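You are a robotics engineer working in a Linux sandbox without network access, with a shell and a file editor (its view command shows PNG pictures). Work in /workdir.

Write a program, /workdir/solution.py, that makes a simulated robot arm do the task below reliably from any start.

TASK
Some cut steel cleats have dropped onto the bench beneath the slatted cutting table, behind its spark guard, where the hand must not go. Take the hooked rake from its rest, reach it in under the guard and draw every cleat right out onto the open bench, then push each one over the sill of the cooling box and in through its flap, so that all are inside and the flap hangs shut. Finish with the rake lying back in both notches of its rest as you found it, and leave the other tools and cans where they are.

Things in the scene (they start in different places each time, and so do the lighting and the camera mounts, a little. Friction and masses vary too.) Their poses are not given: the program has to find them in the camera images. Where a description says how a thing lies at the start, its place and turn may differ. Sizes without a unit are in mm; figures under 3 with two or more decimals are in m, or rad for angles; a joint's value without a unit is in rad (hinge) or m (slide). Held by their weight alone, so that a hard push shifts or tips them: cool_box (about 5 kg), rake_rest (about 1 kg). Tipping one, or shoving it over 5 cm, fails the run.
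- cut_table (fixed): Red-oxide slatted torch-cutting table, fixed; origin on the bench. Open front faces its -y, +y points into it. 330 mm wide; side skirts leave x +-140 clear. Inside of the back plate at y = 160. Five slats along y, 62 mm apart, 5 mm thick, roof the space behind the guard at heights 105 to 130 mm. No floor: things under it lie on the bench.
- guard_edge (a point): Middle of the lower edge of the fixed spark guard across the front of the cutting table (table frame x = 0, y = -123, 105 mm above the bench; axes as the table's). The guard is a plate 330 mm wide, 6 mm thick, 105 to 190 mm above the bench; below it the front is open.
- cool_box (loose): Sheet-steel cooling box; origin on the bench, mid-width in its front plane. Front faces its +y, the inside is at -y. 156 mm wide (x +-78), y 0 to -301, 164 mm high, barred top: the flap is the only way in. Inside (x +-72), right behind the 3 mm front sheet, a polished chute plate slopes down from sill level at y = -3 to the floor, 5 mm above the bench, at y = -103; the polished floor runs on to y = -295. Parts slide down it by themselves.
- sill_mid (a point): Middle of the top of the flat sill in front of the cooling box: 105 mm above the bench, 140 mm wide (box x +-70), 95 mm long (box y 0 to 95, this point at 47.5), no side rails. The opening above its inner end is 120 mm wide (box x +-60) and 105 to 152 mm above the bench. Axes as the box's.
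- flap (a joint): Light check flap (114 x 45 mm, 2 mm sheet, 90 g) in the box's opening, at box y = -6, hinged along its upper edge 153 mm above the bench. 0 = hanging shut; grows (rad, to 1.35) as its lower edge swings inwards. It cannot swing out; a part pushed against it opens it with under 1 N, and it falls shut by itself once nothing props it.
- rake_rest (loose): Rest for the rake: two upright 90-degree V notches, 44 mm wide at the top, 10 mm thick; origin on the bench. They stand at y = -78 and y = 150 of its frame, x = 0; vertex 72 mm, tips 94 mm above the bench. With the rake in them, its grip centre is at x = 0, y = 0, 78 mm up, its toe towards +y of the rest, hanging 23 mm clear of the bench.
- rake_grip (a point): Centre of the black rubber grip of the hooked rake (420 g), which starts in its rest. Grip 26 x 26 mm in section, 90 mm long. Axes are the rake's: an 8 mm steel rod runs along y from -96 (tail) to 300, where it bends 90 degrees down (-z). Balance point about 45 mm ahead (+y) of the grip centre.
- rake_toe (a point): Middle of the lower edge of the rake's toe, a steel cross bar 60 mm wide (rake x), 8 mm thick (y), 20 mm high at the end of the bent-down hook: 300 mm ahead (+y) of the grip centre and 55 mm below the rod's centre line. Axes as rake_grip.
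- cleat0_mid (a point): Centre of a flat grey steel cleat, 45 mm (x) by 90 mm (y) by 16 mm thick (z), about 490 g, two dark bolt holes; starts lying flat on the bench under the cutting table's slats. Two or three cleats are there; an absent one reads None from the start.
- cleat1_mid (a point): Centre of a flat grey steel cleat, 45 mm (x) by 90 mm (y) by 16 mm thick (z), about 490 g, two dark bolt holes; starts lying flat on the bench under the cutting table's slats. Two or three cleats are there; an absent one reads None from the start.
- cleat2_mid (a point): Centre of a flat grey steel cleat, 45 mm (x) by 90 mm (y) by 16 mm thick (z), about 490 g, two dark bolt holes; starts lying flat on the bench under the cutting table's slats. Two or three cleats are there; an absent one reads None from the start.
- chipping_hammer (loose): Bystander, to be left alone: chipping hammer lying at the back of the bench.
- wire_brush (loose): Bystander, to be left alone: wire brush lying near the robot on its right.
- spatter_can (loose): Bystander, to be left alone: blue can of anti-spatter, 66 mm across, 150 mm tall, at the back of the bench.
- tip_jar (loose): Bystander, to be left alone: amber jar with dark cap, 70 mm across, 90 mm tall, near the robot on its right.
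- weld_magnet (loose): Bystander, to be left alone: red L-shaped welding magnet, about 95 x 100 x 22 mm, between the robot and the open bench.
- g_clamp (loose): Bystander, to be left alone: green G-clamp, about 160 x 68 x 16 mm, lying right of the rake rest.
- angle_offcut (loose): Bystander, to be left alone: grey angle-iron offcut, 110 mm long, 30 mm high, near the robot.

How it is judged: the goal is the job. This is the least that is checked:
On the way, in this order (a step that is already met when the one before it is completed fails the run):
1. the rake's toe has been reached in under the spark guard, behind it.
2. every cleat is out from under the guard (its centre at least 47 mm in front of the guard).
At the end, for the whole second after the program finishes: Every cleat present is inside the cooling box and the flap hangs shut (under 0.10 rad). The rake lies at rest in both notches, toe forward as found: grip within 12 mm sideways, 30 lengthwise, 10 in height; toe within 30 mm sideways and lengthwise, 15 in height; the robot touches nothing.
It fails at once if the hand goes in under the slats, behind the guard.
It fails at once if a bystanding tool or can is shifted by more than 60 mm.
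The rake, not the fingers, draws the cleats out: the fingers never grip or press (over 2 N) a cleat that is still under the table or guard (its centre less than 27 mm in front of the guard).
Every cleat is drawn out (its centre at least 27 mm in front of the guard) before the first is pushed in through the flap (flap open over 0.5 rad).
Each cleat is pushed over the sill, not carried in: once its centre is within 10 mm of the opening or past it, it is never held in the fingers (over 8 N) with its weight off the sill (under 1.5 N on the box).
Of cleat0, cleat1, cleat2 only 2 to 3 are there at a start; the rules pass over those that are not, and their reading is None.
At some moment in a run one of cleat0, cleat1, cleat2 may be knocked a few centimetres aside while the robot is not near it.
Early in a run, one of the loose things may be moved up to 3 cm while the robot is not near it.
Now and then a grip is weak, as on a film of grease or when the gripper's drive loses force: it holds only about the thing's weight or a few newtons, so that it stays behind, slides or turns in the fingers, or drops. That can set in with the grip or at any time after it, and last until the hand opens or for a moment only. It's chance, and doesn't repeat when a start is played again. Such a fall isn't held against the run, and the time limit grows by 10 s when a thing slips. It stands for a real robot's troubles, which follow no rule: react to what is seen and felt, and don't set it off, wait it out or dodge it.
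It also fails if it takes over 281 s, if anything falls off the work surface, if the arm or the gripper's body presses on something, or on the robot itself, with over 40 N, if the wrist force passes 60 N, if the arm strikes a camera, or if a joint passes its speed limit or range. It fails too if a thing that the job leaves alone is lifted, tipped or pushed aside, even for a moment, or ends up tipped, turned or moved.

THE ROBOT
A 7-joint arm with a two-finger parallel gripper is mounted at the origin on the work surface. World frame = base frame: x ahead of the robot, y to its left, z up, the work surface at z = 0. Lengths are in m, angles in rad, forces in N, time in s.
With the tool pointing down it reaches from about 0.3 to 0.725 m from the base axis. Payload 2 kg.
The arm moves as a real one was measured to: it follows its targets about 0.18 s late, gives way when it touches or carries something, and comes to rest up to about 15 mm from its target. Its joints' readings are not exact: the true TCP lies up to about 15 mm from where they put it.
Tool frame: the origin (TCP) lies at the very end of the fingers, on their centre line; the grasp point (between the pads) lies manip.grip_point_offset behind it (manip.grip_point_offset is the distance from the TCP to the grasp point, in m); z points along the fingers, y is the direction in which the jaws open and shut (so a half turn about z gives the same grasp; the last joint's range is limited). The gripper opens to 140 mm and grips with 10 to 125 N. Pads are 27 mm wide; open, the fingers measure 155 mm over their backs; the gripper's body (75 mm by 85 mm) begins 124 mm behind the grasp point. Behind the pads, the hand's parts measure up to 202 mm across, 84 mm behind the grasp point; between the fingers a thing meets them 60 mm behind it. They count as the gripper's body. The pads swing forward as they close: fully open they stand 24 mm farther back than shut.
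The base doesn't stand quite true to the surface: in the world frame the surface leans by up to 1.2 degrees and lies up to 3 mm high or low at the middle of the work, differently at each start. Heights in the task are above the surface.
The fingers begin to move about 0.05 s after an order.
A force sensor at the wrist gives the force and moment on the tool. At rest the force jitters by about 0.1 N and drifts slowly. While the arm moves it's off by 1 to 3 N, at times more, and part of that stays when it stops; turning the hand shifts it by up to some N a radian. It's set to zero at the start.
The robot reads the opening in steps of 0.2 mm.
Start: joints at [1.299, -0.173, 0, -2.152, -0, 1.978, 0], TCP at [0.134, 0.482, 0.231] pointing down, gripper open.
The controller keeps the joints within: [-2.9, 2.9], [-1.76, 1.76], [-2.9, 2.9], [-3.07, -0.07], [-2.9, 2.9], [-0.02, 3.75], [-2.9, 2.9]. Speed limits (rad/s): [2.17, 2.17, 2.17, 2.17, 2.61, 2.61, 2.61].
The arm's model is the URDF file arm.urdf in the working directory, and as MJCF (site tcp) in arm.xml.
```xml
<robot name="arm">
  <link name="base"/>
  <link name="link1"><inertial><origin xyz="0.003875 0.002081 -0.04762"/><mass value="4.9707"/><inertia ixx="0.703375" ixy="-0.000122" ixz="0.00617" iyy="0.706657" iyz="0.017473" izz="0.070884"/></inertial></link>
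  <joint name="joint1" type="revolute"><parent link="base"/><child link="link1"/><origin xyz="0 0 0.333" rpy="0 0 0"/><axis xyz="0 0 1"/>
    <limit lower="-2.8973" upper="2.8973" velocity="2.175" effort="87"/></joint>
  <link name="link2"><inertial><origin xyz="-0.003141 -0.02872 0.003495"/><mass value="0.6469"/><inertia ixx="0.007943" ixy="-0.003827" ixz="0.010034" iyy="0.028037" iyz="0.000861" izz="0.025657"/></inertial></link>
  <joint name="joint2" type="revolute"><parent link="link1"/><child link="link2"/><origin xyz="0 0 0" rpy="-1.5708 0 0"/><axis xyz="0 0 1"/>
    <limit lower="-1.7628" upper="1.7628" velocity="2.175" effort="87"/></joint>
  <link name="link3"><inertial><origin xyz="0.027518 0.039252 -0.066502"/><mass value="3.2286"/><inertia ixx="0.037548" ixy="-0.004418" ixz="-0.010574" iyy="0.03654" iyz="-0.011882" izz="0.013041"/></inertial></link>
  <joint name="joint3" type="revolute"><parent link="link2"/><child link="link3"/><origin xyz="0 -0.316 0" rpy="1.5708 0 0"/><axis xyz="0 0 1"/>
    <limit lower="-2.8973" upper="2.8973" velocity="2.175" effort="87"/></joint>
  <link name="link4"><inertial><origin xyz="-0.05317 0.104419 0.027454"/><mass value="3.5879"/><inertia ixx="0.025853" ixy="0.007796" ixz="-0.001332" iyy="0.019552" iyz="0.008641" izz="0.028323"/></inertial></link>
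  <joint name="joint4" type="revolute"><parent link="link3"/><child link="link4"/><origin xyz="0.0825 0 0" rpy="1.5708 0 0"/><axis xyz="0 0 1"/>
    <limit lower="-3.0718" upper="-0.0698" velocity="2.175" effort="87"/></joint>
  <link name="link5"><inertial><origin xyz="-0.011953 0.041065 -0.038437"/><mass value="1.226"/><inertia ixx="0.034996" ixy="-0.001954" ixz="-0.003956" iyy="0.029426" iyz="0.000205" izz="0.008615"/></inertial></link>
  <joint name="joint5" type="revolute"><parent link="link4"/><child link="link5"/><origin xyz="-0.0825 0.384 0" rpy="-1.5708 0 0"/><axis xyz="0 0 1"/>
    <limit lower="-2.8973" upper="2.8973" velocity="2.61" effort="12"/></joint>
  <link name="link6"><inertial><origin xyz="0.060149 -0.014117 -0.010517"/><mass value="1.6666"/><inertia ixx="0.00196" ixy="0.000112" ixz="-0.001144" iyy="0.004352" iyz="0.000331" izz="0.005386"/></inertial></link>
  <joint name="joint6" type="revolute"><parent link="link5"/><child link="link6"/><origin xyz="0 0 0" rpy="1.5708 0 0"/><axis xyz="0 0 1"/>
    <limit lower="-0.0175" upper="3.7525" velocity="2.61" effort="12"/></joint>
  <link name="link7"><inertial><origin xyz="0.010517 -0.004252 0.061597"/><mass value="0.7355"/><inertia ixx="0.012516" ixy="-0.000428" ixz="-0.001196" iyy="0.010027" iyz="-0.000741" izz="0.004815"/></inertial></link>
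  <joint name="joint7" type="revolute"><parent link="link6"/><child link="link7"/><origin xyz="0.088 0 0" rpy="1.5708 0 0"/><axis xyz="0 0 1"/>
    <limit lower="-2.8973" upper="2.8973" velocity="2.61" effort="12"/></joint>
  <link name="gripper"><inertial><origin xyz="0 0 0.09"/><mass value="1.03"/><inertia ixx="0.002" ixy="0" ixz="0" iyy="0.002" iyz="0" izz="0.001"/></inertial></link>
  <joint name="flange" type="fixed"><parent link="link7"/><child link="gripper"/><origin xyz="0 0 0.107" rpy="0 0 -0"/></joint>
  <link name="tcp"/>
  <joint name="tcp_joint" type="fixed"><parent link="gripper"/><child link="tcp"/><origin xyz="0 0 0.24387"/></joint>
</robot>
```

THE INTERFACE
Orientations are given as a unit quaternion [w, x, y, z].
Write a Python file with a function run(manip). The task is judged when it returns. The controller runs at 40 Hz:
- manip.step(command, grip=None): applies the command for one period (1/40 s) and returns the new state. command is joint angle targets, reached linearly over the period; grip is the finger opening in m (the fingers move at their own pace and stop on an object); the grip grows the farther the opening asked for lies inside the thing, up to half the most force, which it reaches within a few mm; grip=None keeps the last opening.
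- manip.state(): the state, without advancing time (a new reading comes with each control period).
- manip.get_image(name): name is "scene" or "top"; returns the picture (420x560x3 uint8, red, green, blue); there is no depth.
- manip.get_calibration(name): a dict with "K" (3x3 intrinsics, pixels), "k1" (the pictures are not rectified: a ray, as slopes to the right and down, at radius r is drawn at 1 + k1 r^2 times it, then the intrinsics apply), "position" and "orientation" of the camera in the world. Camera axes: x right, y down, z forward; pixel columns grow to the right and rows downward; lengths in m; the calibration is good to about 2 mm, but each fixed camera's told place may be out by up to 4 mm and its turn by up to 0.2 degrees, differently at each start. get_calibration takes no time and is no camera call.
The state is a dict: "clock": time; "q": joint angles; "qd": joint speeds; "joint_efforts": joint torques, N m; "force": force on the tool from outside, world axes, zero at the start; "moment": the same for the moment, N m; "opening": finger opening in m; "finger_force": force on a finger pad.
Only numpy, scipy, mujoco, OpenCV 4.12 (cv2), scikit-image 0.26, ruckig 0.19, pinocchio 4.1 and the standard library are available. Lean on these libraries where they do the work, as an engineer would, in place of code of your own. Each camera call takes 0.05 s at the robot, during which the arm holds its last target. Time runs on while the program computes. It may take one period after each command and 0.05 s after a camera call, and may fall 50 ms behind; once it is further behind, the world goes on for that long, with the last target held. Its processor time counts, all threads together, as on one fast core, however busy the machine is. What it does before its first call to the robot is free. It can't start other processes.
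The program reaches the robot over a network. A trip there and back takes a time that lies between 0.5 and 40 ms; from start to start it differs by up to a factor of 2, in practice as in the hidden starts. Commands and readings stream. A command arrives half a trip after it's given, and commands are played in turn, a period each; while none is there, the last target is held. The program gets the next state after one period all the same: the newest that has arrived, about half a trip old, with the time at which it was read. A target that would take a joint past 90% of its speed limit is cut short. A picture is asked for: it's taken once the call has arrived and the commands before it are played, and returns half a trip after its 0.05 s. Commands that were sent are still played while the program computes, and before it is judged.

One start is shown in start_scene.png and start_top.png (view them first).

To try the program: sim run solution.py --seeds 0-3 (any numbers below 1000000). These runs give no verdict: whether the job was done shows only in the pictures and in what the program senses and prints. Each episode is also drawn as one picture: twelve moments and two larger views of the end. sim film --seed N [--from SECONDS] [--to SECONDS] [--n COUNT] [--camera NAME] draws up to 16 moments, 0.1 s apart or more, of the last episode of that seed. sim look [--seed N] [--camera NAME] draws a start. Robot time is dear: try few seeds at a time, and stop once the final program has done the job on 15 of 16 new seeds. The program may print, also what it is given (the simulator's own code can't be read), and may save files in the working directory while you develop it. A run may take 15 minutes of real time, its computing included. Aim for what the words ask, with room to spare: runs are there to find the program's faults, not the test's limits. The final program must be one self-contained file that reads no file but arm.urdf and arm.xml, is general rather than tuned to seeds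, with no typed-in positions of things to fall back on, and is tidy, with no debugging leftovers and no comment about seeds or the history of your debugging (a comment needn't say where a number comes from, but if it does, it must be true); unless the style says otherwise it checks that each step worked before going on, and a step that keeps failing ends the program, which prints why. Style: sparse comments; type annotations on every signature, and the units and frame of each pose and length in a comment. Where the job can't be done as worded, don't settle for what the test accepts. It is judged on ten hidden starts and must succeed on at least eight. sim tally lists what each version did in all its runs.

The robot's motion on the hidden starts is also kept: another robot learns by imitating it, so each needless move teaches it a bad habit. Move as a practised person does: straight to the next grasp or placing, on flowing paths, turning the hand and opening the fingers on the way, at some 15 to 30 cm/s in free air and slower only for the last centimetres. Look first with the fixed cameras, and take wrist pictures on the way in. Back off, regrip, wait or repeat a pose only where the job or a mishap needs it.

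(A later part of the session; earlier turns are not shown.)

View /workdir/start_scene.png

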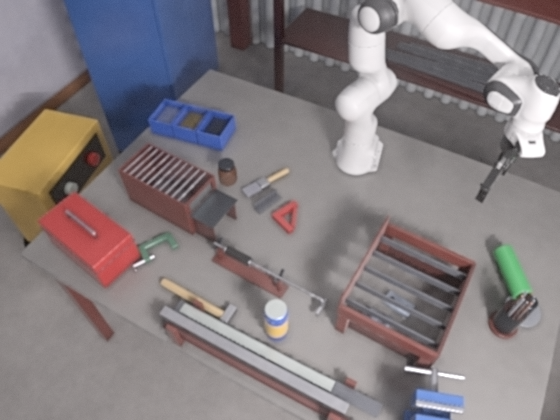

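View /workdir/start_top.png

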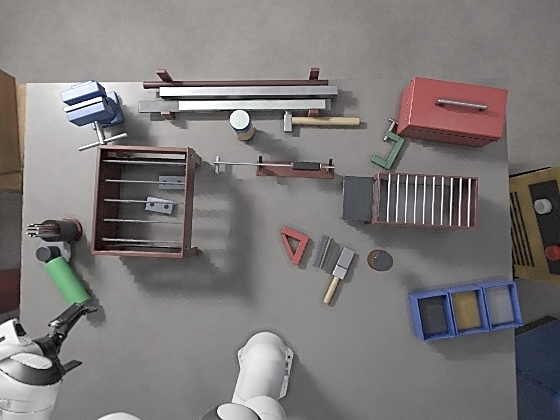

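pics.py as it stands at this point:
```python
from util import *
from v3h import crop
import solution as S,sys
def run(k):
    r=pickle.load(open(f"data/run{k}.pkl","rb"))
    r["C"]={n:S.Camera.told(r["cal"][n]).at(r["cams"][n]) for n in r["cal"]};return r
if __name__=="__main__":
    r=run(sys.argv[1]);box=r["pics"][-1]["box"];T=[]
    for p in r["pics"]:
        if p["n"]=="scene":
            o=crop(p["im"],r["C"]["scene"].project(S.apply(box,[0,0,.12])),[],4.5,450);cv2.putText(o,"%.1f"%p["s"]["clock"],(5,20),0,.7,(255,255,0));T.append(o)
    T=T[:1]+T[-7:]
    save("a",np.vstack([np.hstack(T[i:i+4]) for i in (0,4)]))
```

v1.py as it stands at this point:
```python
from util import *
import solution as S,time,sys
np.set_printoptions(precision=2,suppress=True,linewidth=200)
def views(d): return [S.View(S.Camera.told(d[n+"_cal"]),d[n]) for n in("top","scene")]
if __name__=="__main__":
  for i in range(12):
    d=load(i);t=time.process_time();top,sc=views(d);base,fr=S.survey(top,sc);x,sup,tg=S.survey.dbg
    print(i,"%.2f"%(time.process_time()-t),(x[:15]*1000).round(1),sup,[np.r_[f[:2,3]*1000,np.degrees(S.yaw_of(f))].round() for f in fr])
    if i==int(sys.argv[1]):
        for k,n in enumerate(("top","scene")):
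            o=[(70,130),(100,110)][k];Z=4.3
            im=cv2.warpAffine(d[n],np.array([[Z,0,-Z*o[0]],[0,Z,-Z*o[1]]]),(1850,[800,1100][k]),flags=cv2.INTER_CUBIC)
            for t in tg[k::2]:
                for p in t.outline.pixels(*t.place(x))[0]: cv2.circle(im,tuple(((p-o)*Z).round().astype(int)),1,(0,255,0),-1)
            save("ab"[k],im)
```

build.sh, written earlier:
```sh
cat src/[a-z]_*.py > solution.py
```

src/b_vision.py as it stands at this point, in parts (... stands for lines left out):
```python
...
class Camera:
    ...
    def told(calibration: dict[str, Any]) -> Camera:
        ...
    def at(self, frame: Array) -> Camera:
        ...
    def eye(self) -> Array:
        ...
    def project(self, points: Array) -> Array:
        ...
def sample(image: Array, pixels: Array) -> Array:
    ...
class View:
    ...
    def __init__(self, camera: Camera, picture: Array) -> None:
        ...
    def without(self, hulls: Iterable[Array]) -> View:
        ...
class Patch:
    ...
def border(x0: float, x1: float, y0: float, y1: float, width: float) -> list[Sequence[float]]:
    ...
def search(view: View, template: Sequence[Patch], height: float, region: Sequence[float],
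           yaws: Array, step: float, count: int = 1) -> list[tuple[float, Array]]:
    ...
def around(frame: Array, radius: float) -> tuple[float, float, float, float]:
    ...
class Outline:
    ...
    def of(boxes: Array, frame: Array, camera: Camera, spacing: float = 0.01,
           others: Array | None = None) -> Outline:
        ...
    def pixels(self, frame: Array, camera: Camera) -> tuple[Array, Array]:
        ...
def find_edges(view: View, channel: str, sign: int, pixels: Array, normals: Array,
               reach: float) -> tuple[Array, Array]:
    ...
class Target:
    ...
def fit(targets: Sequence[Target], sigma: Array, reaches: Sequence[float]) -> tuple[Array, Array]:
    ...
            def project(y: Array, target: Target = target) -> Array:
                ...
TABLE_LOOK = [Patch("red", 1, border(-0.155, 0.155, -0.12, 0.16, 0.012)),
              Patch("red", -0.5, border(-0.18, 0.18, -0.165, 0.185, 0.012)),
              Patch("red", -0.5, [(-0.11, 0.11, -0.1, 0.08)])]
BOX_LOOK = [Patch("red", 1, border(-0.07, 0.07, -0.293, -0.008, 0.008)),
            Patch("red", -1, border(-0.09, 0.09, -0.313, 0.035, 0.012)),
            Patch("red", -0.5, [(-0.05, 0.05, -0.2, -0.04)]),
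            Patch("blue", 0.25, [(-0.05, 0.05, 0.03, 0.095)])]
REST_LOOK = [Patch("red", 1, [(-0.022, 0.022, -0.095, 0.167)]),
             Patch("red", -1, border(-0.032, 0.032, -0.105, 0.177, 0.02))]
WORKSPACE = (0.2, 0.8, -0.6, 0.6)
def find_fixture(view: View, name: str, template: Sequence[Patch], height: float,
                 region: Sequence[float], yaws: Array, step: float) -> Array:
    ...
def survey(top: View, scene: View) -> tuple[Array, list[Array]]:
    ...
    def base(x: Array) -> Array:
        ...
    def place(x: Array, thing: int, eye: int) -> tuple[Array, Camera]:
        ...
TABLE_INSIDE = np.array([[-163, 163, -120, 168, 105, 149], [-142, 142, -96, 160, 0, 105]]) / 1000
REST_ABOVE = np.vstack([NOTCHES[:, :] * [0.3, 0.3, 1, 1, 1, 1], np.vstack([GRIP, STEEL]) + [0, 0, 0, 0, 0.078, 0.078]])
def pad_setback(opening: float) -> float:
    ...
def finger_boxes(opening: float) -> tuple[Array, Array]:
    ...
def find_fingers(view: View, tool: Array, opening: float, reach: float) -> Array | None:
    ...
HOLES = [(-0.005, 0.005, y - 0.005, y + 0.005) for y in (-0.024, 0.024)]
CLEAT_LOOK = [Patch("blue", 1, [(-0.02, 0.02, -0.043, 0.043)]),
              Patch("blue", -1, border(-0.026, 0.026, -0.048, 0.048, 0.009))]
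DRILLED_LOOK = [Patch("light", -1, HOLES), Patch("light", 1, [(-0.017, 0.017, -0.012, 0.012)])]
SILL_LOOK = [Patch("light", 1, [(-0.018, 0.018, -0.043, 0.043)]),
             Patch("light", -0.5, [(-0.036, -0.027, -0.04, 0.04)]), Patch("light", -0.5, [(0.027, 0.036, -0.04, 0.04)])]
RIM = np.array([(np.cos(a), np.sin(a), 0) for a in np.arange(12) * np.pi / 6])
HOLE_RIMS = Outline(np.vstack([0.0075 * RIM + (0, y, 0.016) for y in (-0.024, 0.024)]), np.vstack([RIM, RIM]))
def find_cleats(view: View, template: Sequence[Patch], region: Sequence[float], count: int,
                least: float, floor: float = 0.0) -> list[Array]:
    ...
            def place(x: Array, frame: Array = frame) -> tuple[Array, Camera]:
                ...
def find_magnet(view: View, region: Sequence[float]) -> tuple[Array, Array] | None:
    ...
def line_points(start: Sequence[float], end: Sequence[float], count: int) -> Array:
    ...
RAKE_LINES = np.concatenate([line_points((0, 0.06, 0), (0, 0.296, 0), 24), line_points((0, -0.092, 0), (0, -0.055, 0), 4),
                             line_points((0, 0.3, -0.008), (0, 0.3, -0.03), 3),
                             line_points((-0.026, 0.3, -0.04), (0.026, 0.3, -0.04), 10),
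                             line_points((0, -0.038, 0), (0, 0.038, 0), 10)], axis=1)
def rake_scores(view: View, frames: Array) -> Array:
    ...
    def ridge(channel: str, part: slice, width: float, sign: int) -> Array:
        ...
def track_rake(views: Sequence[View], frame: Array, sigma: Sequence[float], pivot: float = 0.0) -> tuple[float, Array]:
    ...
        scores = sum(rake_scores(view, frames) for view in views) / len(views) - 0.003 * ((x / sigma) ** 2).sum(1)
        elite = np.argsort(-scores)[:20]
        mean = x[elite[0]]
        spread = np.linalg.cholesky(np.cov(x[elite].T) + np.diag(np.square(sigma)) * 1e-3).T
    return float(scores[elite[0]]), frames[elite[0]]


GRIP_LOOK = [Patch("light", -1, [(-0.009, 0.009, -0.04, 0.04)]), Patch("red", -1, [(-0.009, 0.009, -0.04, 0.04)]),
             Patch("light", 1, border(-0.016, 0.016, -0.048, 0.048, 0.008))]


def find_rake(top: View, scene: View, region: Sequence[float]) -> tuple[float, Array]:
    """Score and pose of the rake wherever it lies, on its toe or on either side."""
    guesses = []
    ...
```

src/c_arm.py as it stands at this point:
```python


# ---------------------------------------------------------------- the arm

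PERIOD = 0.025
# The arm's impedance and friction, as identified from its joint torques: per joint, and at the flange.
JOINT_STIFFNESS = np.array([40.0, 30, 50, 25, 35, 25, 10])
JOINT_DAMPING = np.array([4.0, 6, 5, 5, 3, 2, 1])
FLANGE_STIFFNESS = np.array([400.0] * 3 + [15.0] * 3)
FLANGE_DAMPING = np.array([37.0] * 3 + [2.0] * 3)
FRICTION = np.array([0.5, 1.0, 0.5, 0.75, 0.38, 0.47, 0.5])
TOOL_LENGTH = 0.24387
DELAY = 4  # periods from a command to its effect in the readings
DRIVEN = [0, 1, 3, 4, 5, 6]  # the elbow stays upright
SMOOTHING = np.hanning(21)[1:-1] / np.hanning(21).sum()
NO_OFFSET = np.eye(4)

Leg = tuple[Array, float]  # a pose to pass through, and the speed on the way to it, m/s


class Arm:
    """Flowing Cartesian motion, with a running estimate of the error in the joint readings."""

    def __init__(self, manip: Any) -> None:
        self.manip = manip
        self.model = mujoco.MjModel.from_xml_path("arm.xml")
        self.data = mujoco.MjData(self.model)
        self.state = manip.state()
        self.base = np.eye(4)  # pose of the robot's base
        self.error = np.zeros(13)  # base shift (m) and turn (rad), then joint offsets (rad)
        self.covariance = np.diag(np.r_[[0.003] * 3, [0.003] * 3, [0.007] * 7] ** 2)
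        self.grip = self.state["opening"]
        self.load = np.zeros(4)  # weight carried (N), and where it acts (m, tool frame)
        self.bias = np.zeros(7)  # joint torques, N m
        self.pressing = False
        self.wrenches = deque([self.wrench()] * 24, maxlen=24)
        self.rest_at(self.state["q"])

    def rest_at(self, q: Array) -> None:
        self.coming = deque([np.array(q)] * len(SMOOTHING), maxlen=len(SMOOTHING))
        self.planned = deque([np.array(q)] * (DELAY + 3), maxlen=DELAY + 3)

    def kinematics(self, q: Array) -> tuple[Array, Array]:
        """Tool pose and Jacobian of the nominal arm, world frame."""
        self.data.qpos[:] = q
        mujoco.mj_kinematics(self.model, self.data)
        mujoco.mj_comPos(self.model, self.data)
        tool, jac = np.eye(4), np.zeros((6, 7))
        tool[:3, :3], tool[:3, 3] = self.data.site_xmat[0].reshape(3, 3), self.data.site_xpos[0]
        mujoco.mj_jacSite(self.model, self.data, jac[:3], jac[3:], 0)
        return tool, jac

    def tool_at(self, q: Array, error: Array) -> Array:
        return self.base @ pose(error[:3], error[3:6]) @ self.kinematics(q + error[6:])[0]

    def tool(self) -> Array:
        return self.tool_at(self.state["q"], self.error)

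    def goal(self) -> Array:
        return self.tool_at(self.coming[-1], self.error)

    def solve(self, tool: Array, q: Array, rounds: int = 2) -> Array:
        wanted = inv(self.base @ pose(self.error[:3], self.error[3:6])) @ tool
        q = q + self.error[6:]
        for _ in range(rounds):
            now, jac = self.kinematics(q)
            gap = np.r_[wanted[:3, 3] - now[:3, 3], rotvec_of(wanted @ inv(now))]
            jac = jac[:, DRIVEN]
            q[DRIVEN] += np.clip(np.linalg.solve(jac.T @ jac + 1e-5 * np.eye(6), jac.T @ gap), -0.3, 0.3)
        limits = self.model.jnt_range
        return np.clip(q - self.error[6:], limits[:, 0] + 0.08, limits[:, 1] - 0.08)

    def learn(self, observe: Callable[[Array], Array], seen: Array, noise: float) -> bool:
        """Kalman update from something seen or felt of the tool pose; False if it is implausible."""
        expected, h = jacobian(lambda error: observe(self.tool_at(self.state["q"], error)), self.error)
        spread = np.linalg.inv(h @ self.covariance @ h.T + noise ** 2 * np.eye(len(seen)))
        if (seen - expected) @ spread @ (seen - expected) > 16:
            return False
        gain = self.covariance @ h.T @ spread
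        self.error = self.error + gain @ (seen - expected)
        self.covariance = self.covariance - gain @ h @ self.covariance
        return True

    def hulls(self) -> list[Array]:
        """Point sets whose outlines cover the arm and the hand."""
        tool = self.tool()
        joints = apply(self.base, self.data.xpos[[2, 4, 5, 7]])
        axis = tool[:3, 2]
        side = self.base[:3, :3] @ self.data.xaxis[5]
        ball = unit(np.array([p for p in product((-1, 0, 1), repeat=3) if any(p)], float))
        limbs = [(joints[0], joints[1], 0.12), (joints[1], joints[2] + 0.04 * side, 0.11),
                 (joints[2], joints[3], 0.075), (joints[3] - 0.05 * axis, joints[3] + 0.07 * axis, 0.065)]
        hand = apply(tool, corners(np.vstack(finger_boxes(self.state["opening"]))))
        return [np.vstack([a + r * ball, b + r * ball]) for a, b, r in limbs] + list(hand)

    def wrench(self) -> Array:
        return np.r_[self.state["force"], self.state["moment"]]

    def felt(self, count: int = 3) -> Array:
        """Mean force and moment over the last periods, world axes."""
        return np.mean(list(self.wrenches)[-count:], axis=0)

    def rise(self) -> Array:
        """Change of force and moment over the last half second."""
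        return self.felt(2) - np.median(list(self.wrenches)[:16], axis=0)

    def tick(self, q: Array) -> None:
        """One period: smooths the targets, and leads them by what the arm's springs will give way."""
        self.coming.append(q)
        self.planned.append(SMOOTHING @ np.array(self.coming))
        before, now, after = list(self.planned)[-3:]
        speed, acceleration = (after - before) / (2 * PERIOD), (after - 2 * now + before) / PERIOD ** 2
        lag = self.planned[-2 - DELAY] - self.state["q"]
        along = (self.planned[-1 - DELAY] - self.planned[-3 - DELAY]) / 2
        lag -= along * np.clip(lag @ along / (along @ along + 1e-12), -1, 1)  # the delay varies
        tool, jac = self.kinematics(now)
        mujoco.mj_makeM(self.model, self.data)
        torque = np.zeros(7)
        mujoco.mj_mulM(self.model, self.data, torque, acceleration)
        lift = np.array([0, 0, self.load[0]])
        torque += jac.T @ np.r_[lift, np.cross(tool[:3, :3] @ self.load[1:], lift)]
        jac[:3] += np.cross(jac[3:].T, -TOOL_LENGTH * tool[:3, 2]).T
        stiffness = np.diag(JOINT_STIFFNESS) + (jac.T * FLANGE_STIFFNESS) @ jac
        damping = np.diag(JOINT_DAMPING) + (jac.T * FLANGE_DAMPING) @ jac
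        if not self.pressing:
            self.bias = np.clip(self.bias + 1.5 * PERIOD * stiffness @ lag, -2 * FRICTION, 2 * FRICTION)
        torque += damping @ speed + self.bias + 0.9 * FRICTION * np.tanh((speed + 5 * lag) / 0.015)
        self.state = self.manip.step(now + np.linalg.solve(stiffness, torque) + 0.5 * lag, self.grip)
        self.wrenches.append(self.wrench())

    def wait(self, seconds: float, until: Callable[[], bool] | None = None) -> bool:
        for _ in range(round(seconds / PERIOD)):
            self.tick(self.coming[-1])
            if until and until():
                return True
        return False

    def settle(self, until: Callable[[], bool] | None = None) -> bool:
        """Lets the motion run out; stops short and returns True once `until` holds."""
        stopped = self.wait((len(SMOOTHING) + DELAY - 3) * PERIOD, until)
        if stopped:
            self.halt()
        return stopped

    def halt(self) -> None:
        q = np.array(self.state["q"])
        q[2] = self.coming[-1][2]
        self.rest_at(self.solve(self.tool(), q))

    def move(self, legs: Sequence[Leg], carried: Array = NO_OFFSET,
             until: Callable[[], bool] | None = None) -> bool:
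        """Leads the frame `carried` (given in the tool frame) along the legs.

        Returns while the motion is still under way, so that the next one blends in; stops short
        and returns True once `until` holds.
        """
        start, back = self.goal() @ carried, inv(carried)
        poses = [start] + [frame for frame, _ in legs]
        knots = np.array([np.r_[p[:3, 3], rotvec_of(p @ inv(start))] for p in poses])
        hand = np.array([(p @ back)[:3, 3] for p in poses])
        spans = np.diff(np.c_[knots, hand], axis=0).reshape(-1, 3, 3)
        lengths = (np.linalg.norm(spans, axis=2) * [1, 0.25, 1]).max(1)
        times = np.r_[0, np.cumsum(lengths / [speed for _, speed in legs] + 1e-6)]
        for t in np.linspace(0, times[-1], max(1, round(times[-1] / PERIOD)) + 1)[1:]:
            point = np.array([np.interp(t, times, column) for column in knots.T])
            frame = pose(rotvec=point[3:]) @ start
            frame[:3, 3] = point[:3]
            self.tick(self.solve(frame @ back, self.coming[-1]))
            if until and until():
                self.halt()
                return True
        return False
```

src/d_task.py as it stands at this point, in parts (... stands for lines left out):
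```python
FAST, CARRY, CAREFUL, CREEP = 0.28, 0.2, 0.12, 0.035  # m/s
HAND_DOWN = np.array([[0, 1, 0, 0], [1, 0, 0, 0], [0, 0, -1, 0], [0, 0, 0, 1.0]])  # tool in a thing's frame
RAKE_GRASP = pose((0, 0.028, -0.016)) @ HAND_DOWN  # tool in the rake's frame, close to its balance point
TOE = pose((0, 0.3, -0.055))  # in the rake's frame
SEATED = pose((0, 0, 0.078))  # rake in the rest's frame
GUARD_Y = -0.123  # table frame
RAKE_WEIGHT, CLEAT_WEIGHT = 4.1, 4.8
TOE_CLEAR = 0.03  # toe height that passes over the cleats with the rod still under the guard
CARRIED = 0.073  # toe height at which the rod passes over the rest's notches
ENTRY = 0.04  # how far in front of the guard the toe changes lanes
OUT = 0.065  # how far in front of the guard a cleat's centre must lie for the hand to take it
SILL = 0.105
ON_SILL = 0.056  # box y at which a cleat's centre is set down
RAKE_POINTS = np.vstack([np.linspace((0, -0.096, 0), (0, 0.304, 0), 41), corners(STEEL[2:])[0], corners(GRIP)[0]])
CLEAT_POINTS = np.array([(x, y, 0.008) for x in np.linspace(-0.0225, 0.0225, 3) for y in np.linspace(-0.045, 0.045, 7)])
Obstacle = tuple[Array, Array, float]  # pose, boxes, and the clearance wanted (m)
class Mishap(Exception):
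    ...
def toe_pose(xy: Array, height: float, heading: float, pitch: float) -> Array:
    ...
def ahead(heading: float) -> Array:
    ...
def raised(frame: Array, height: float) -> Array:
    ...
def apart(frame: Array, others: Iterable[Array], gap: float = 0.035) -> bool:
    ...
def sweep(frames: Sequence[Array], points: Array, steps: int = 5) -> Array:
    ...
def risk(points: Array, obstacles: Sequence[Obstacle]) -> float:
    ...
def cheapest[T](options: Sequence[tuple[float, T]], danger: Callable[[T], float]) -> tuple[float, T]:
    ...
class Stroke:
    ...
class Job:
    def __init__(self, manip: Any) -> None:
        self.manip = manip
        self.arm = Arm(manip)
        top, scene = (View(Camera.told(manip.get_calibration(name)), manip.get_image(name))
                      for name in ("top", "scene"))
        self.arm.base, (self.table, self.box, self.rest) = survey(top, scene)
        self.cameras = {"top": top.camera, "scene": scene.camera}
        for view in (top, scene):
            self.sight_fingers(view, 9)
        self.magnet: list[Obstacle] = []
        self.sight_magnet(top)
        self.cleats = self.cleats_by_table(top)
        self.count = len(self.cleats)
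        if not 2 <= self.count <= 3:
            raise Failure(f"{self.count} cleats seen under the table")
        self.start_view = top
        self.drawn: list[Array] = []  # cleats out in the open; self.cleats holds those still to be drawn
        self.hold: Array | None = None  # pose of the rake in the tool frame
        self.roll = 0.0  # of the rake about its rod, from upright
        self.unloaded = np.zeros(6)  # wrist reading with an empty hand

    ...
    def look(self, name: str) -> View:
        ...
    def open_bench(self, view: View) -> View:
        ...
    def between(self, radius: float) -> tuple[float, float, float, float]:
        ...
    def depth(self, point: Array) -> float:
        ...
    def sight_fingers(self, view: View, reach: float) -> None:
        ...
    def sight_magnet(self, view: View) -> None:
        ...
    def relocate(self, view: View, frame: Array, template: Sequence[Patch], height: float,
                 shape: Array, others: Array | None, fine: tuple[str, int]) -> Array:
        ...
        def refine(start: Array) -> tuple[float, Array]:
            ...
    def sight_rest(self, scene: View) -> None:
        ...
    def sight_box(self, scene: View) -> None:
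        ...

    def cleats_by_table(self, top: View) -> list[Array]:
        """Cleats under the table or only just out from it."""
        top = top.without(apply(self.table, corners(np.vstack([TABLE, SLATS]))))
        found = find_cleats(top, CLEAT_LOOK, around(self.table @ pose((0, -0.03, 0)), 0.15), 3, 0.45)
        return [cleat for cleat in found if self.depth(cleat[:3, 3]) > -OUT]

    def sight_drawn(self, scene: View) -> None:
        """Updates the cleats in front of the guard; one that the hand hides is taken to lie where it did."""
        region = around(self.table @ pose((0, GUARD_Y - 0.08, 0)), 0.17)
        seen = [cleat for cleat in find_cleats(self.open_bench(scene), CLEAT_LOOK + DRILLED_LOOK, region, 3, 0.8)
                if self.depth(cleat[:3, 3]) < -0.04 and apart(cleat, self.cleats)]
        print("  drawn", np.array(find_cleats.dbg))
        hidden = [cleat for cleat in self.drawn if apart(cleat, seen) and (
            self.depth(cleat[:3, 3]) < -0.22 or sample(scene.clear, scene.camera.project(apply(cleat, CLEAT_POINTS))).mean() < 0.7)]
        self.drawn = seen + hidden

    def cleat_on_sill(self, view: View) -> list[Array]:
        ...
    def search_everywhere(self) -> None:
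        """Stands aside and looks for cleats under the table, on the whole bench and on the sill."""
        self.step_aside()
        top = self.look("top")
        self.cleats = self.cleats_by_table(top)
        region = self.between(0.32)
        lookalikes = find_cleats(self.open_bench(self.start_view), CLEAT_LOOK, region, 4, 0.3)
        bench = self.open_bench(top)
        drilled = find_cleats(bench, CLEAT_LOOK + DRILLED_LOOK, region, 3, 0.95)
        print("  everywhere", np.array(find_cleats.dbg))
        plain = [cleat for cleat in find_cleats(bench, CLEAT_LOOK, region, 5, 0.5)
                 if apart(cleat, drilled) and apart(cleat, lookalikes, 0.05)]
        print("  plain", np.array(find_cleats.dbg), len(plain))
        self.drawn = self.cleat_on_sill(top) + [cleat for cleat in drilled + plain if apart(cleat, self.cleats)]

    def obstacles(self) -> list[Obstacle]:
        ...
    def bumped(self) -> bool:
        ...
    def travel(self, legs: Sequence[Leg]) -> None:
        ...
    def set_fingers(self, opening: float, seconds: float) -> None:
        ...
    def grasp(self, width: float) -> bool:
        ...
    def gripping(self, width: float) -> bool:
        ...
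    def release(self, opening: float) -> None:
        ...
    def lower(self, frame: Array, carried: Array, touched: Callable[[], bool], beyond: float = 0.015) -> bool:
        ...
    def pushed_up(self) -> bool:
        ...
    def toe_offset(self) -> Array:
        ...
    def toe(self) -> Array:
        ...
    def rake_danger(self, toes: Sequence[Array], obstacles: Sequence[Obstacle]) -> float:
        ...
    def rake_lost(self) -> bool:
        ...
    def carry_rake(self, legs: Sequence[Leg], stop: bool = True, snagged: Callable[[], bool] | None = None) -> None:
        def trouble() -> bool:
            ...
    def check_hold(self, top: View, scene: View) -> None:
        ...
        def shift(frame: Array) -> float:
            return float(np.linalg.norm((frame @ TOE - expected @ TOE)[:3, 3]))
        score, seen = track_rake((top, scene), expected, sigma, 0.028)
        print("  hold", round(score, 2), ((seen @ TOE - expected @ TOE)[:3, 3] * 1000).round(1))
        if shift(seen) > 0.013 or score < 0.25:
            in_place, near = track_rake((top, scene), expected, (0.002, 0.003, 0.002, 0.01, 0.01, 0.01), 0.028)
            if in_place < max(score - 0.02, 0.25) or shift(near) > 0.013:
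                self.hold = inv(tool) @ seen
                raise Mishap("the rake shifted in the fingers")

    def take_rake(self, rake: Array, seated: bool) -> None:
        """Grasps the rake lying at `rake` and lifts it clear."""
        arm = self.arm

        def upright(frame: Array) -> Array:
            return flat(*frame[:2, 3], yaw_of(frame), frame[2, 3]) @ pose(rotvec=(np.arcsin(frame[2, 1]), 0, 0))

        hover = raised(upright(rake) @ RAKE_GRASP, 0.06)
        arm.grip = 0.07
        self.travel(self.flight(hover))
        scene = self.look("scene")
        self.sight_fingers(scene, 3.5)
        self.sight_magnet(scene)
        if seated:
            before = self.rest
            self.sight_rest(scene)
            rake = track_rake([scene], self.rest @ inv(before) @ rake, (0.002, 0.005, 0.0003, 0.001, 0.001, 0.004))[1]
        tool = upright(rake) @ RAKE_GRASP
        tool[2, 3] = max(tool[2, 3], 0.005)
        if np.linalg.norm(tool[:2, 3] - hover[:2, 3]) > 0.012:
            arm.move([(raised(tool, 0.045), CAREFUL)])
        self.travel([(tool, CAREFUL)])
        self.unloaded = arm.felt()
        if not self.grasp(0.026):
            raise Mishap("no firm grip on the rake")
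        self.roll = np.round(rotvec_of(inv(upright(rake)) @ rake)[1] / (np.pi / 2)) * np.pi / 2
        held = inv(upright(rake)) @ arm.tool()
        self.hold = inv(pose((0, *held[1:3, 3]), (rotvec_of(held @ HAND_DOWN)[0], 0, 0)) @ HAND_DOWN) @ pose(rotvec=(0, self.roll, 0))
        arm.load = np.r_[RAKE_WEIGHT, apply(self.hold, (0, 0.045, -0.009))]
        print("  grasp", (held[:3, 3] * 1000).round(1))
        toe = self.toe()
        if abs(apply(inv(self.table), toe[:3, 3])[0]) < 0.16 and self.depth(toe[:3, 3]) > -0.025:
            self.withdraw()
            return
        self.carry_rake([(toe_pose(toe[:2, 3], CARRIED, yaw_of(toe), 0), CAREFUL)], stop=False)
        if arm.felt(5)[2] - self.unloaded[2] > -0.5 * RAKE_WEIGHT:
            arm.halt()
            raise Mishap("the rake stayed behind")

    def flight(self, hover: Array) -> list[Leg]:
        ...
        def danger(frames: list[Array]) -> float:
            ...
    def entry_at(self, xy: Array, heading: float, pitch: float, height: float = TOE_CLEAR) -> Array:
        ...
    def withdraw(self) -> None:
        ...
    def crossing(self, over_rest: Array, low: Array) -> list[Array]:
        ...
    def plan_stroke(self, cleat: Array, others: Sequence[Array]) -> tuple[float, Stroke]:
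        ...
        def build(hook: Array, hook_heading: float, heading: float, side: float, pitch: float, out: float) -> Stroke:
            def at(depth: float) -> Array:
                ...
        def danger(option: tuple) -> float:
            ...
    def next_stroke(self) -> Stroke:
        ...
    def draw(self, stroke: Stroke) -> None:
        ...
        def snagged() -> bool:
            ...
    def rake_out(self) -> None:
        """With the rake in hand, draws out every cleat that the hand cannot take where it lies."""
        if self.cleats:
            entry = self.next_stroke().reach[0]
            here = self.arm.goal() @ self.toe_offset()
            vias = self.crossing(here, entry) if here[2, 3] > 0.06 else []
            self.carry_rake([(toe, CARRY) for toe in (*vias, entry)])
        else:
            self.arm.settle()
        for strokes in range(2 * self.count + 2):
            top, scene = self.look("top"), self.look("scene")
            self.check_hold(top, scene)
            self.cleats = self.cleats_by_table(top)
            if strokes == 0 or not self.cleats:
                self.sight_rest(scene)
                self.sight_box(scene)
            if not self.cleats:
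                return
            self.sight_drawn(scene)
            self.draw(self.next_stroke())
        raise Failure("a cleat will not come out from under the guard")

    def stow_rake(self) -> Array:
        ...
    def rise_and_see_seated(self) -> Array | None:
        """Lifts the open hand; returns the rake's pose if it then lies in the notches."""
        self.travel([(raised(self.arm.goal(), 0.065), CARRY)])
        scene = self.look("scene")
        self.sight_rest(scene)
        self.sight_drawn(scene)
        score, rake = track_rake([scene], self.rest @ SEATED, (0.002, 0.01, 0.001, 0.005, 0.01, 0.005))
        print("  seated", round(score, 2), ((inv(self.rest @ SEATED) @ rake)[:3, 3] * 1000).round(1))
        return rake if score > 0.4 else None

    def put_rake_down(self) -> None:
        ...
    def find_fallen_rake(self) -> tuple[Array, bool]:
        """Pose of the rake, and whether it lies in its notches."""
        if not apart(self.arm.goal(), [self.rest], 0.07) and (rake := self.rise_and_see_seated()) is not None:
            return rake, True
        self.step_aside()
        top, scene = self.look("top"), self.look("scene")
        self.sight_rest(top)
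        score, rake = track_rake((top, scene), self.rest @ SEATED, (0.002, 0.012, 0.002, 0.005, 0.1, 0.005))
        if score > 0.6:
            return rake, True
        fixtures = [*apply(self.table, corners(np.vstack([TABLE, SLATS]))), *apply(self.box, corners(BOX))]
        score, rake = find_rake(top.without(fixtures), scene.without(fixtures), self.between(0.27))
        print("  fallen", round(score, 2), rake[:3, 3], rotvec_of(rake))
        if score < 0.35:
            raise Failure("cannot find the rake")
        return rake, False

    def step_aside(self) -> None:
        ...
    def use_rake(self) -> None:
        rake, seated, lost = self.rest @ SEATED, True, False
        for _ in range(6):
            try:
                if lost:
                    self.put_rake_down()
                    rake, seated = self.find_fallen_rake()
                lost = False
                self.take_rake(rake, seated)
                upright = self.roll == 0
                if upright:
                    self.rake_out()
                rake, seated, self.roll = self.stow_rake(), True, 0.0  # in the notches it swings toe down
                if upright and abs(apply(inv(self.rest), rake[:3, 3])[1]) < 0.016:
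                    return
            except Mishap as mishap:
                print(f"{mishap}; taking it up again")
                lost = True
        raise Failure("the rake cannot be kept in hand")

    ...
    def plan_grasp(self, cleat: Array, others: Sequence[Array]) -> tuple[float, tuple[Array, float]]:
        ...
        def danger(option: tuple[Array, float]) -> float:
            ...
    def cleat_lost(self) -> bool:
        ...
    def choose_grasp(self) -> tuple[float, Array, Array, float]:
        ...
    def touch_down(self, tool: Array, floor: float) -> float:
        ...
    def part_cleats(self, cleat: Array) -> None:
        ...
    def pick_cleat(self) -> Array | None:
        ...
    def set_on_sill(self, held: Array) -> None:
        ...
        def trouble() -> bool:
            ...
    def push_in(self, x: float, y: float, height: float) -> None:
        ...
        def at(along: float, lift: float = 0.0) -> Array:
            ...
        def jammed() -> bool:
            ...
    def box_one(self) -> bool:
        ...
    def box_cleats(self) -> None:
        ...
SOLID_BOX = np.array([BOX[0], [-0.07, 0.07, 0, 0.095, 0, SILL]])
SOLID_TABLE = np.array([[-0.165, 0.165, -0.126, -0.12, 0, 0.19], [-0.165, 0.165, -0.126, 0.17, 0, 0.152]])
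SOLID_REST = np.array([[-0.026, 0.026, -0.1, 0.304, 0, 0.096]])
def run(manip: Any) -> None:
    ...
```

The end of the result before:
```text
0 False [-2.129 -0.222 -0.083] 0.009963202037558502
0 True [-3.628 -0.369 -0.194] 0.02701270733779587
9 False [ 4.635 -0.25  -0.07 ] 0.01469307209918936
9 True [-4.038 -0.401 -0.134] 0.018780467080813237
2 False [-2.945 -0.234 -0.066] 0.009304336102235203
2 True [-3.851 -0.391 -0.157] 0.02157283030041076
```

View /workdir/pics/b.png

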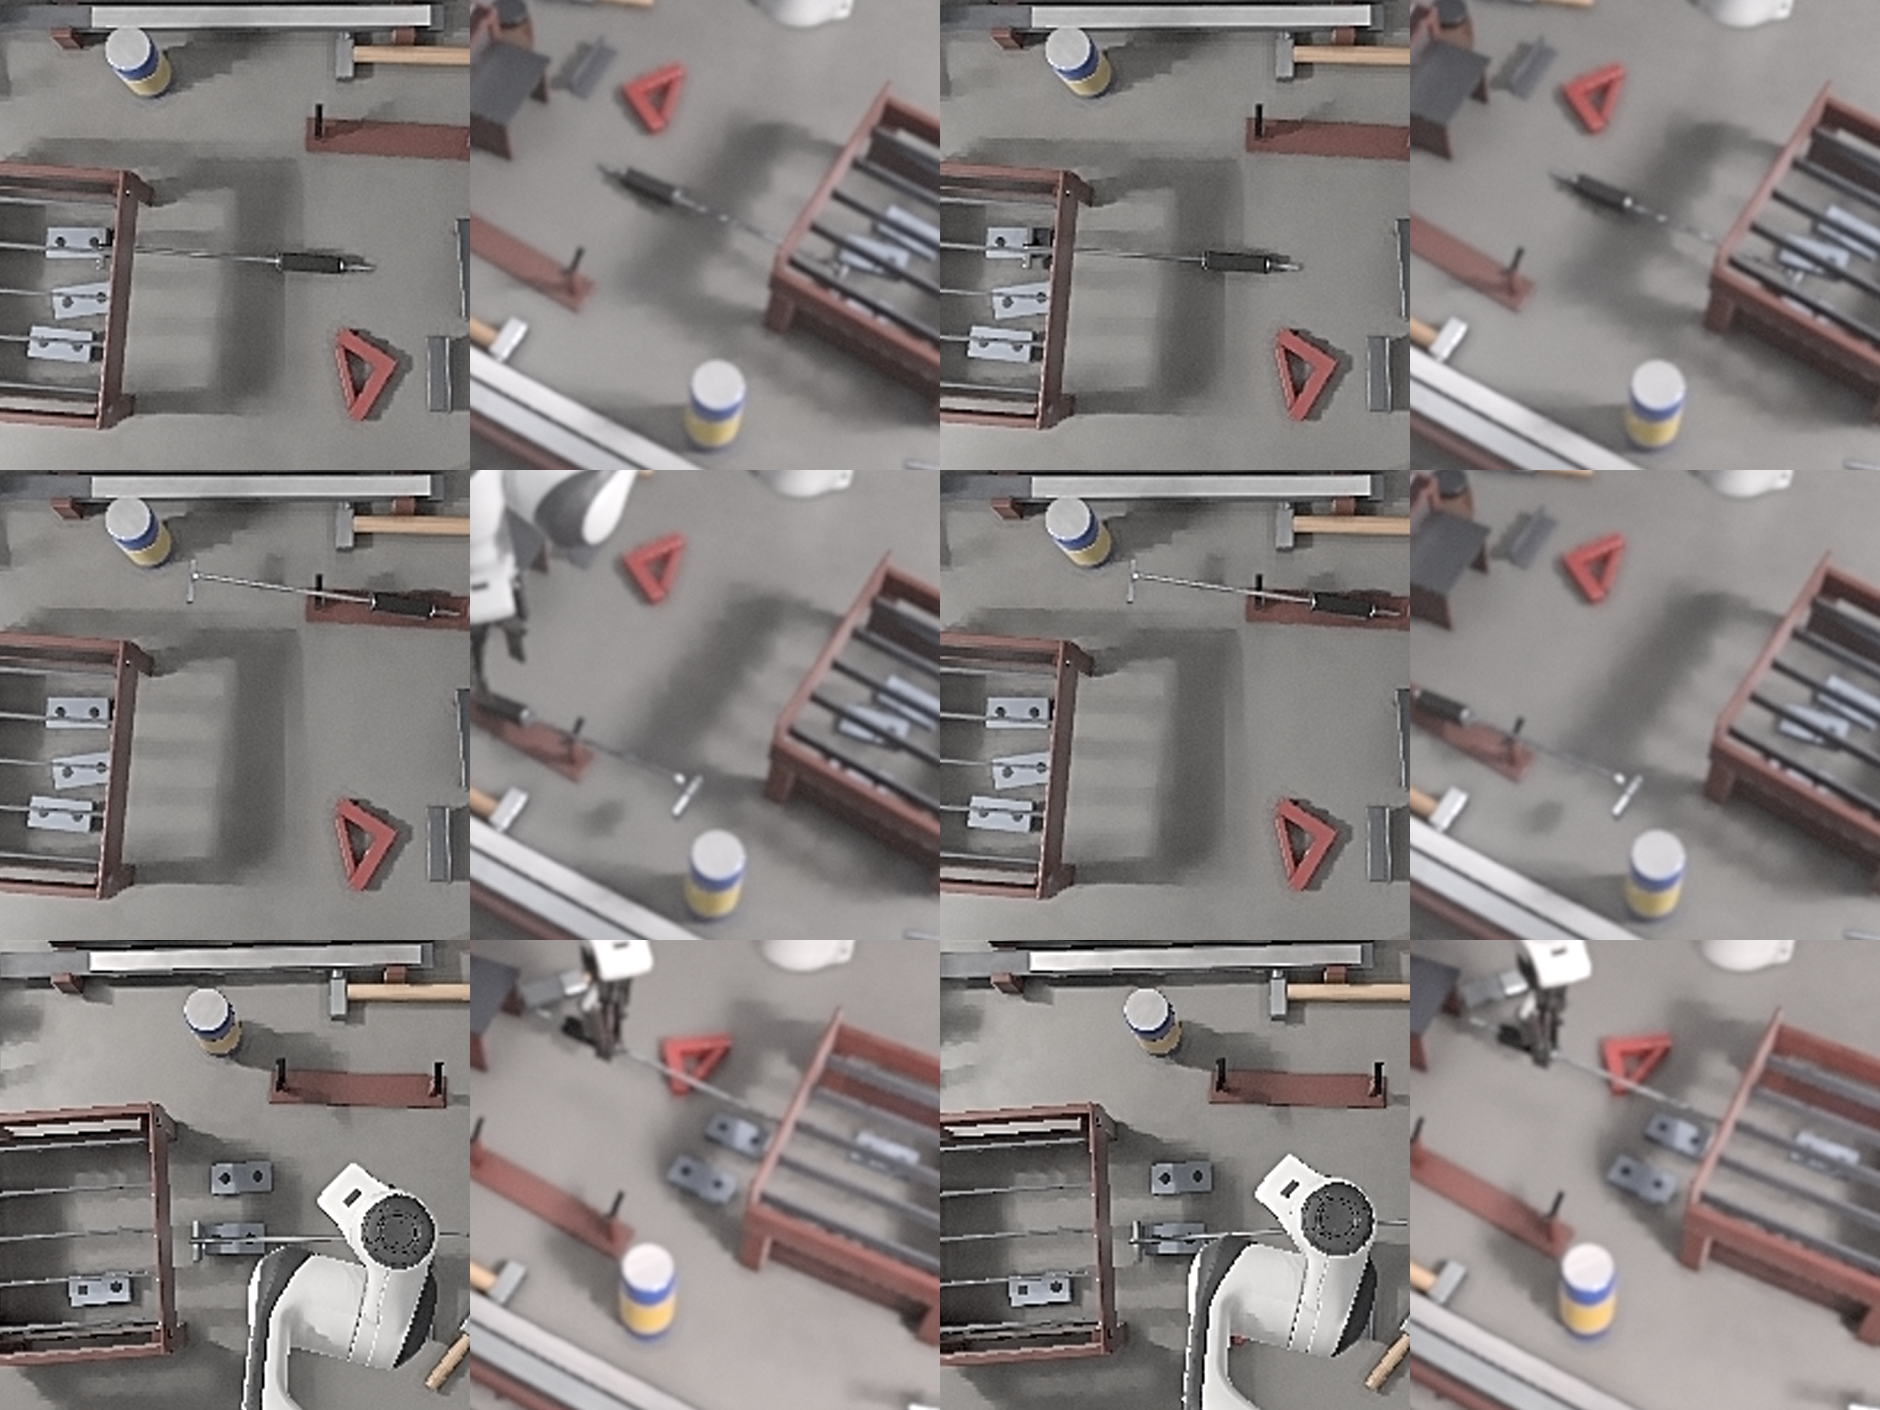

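```bash
cd /workdir; python - <<'E'
s=open("src/b_vision.py").read()
i=s.index("GRIP_LOOK =")
s=s[:i]+'''GRIP_LOOK = [Patch("light", -1, [(-0.009, 0.009, -0.04, 0.04)]), Patch("red", -0.3, [(-0.009, 0.009, -0.04, 0.04)]),
             Patch("light", 1, border(-0.016, 0.016, -0.048, 0.048, 0.008))]


def centre_on_grip(views: Sequence[View], rake: Array) -> Array:
    """Slides the rake's pose along its rod to where the grip's two ends are seen."""
    ys = np.arange(-0.08, 0.0801, 0.001)
    strip = np.array([[(x, y, 0.008) for x in (-0.006, 0, 0.006)] for y in ys])
    edges = 0.0
    for view in views:
        pixels = view.camera.project(apply(rake, strip))
        light = np.log(sample(view.channels["light"], pixels).mean(1) + 0.1)
        edges += np.gradient(gaussian_filter1d(light, 2)) * sample(view.clear, pixels).min(1)
    return rake @ pose((0, ys[45:-45][np.argmax(edges[90:] - edges[:-90])], 0))


def find_rake(top: View, scene: View, region: Sequence[float]) -> tuple[float, Array]:
    """Score and pose of the rake, lying on its toe or on its side with its grip in a region."""
    views = (top, scene)
    found = []
    for _, grip in search(top, GRIP_LOOK, 0.03, region, np.radians(np.arange(-90, 90, 6)), 0.004, 3):
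        heights, pitches, turns = np.array(list(product(np.arange(0.013, 0.09, 0.01), np.arange(-0.15, 0.4, 0.04), np.arange(-0.15, 0.16, 0.02)))).T
        frames = np.tile(np.eye(4), (len(heights), 1, 1))
        frames[:, :3, 3] = grip[:3, 3] + np.outer(heights - 0.017, top.camera.eye - grip[:3, 3]) / top.camera.eye[2]
        frames[:, 2, 3] = heights
        guesses = []
        for heading in (yaw_of(grip), yaw_of(grip) + np.pi):
            frames[:, :3, :3] = Rotation.from_euler("ZX", np.c_[heading + turns, pitches]).as_matrix()
            scores = sum(rake_scores(view, frames) for view in views) - 9 * (heights + 0.3 * pitches < 0.015)
            guesses.append((scores.max(), frames[scores.argmax()].copy()))
        rake = centre_on_grip(views, max(guesses, key=lambda guess: guess[0])[1])
        found.append(track_rake(views, rake, (0.003, 0.001, 0.004, 0.02, 0.02, 0.015)))
    score, rake = max(found, key=lambda result: result[0])
    sides = [track_rake(views, rake @ pose(rotvec=(0, roll, 0)), (0.002, 0.001, 0.002, 0.01, 0.15, 0.01)) for roll in (-np.pi / 2, np.pi / 2)]
    side_score, side = max(sides, key=lambda result: result[0])
    too_low_to_stand = apply(rake, (0, 0.3, 0))[2] < 0.042
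    return (side_score, side) if too_low_to_stand or side_score > score + 0.07 else (score, rake)
'''
open("src/b_vision.py","w").write(s)

s=open("src/c_arm.py").read()
s=s.replace('''        return np.r_[self.state["force"], self.state["moment"]]''','''        """Force and moment at the wrist, less the moment that comes of tilting the hand and its load."""
        axis = self.kinematics(self.state["q"])[0][:3, 2]
        tilting = np.cross(axis, (0, 0, -2.15 - 0.38 * self.load[0]))
        return np.r_[self.state["force"], self.state["moment"] - tilting]''')
open("src/c_arm.py","w").write(s)

s=open("src/d_task.py").read()
s=s.replace("        self.step_aside()\n        top, scene","        region = around(self.arm.goal(), 0.16)\n        self.step_aside()\n        top, scene").replace("scene.without(fixtures), self.between(0.27))","scene.without(fixtures), region)")
s=s.replace("return [cleat for cleat in found if self.depth(cleat[:3, 3]) > -OUT]","return [cleat for cleat in found if self.depth(cleat[:3, 3]) > -OUT and apart(cleat, self.drawn)]")
s=s.replace("if self.depth(cleat[:3, 3]) < -0.04 and apart(cleat, self.cleats)]","if self.depth(cleat[:3, 3]) < -least]")
s=s.replace("def sight_drawn(self, scene: View) -> None:\n        \"\"\"Updates the cleats in front of the guard;","def sight_drawn(self, scene: View, least: float = 0.045) -> None:\n        \"\"\"Updates the cleats `least` or more in front of the guard;")
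s=s.replace('''            self.cleats = self.cleats_by_table(top)
            if strokes''','''            self.sight_drawn(scene, OUT)
            self.cleats = self.cleats_by_table(top)
            if strokes''').replace('''            self.sight_drawn(scene)
            self.draw(''','''            self.draw(''')
s=s.replace('''        self.drawn: list[Array] = []  # cleats out in the open; self.cleats holds those still to be drawn
''','').replace('''        self.cleats = self.cleats_by_table(top)
        self.count''','''        self.drawn: list[Array] = []  # cleats out in the open
        self.cleats = self.cleats_by_table(top)  # cleats still to be drawn
        self.count''')
s=s.replace('''        top = self.look("top")
        self.cleats =''','''        top = self.look("top")
        self.drawn = []
        self.cleats =''')
s=s.replace('''        self.roll = np.round(''','''        arm.learn(lambda frame: apply(inv(upright(rake)), frame[:3, 3])[:1], np.zeros(1), 0.0012)
        self.roll = np.round(''').replace("max(tool[2, 3], 0.005)","max(tool[2, 3], 0.007)")
s=s.replace('''                raise Mishap("the rake shifted in the fingers")
''','''                raise Mishap("the rake shifted in the fingers")
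        elif abs(slide := (inv(expected) @ seen)[1, 3]) > 0.006:
            self.hold = self.hold @ pose((0, 0.7 * slide, 0))
''')
s=s.replace('''                    self.rake_out()
''','''                    self.rake_out()
                else:
                    self.arm.settle()
                    self.check_hold(self.look("top"), self.look("scene"))
''')
open("src/d_task.py","w").write(s)
E
sh build.sh; cat > v5.py <<'E'
from pics import *
import time
np.set_printoptions(precision=3,suppress=True,linewidth=200)
class F:
    def state(s): return dict(q=np.zeros(7),opening=0,force=np.zeros(3),moment=np.zeros(3))
def getv(r,n,t):
    p=min([p for p in r['pics'] if p['n']==n],key=lambda p:abs(p['s']['clock']-t));a=S.Arm(F());a.base=r["base"];a.state=p["s"];a.error=p.get("err",a.error)
    return S.View(r["C"][n],p["im"]).without(a.hulls()),p
def test(k,t,xy,T):
    r=run(k);(top,p),(sc,p2)=getv(r,"top",t),getv(r,"scene",t)
    fx=[*S.apply(r["table"],S.corners(np.vstack([S.TABLE,S.SLATS]))),*S.apply(p["box"],S.corners(S.BOX))]
    t0=time.process_time();s,f=S.find_rake(top.without(fx),sc.without(fx),S.around(S.flat(*xy,0),.16));print(k,t,round(s,2),f[:3,3],S.rotvec_of(f),time.process_time()-t0)
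    for v,q in((top,p),(sc,p2)): T.append(crop(q["im"],v.camera.project(S.apply(f,[0,.1,0])),v.camera.project(S.apply(f,S.RAKE_POINTS[::1][[0,10,20,30,40,*range(41,57)]])),3.2,470))
if __name__=="__main__":
    T=[]
    for t,xy in((12.8,(.48,0)),(24.3,(.48,0)),(37,(.66,-.17))): test(0,t,xy,T)
    save("a",np.vstack([np.hstack(T[0::2]),np.hstack(T[1::2])]))
    from v1 import views
    for i in range(12):
        top,sc=views(load(i));b,fr=S.survey(top,sc);fx=[*S.apply(fr[0],S.corners(np.vstack([S.TABLE,S.SLATS]))),*S.apply(fr[1],S.corners(S.BOX))]
        s,f=S.find_rake(top.without(fx),sc.without(fx),S.around(fr[2],.16));e=S.inv(fr[2]@S.SEATED)@f;print(i,round(s,2),e[:3,3],S.rotvec_of(e))
E
python v5.py
```

View /workdir/pics/a.png

```text
0 12.8 0.65 [ 0.48  -0.029  0.015] [ 0.229 -0.021 -0.082] 0.72618369
0 24.3 0.55 [ 0.482 -0.007  0.019] [ 0.187 -0.014 -0.079] 0.6988966109999999
0 37 0.72 [ 0.822 -0.025  0.031] [ 0.047 -1.324 -0.065] 0.705476118
0 0.66 [ 0.15  0.07 -0.05] [0.09 0.   0.01]
1 0.71 [ 0.16  0.03 -0.06] [ 0.13  0.   -0.06]
2 0.85 [ 0. -0.  0.] [ 0.01 -0.01 -0.  ]
3 0.8 [ 0. -0. -0.] [ 0.01 -0.    0.  ]
4 0.66 [ 0.15  0.09 -0.05] [ 0.3  -0.02 -0.11]
5 0.65 [ 0.15  0.17 -0.05] [ 0.   -0.2  -3.06]
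6 0.65 [ 0.16 -0.   -0.06] [ 0.12 -0.   -0.09]
7 0.74 [ 0. -0.  0.] [ 0.   -0.    0.01]
8 0.67 [ 0.13  0.08 -0.06] [ 0.1  -0.01 -0.05]
9 0.81 [0. 0. 0.] [-0.01  0.01  0.  ]
10 0.66 [ 0.16  0.09 -0.06] [ 0.08 -0.01 -0.03]
11 0.87 [ 0. -0.  0.] [ 0.01 -0.   -0.  ]
```

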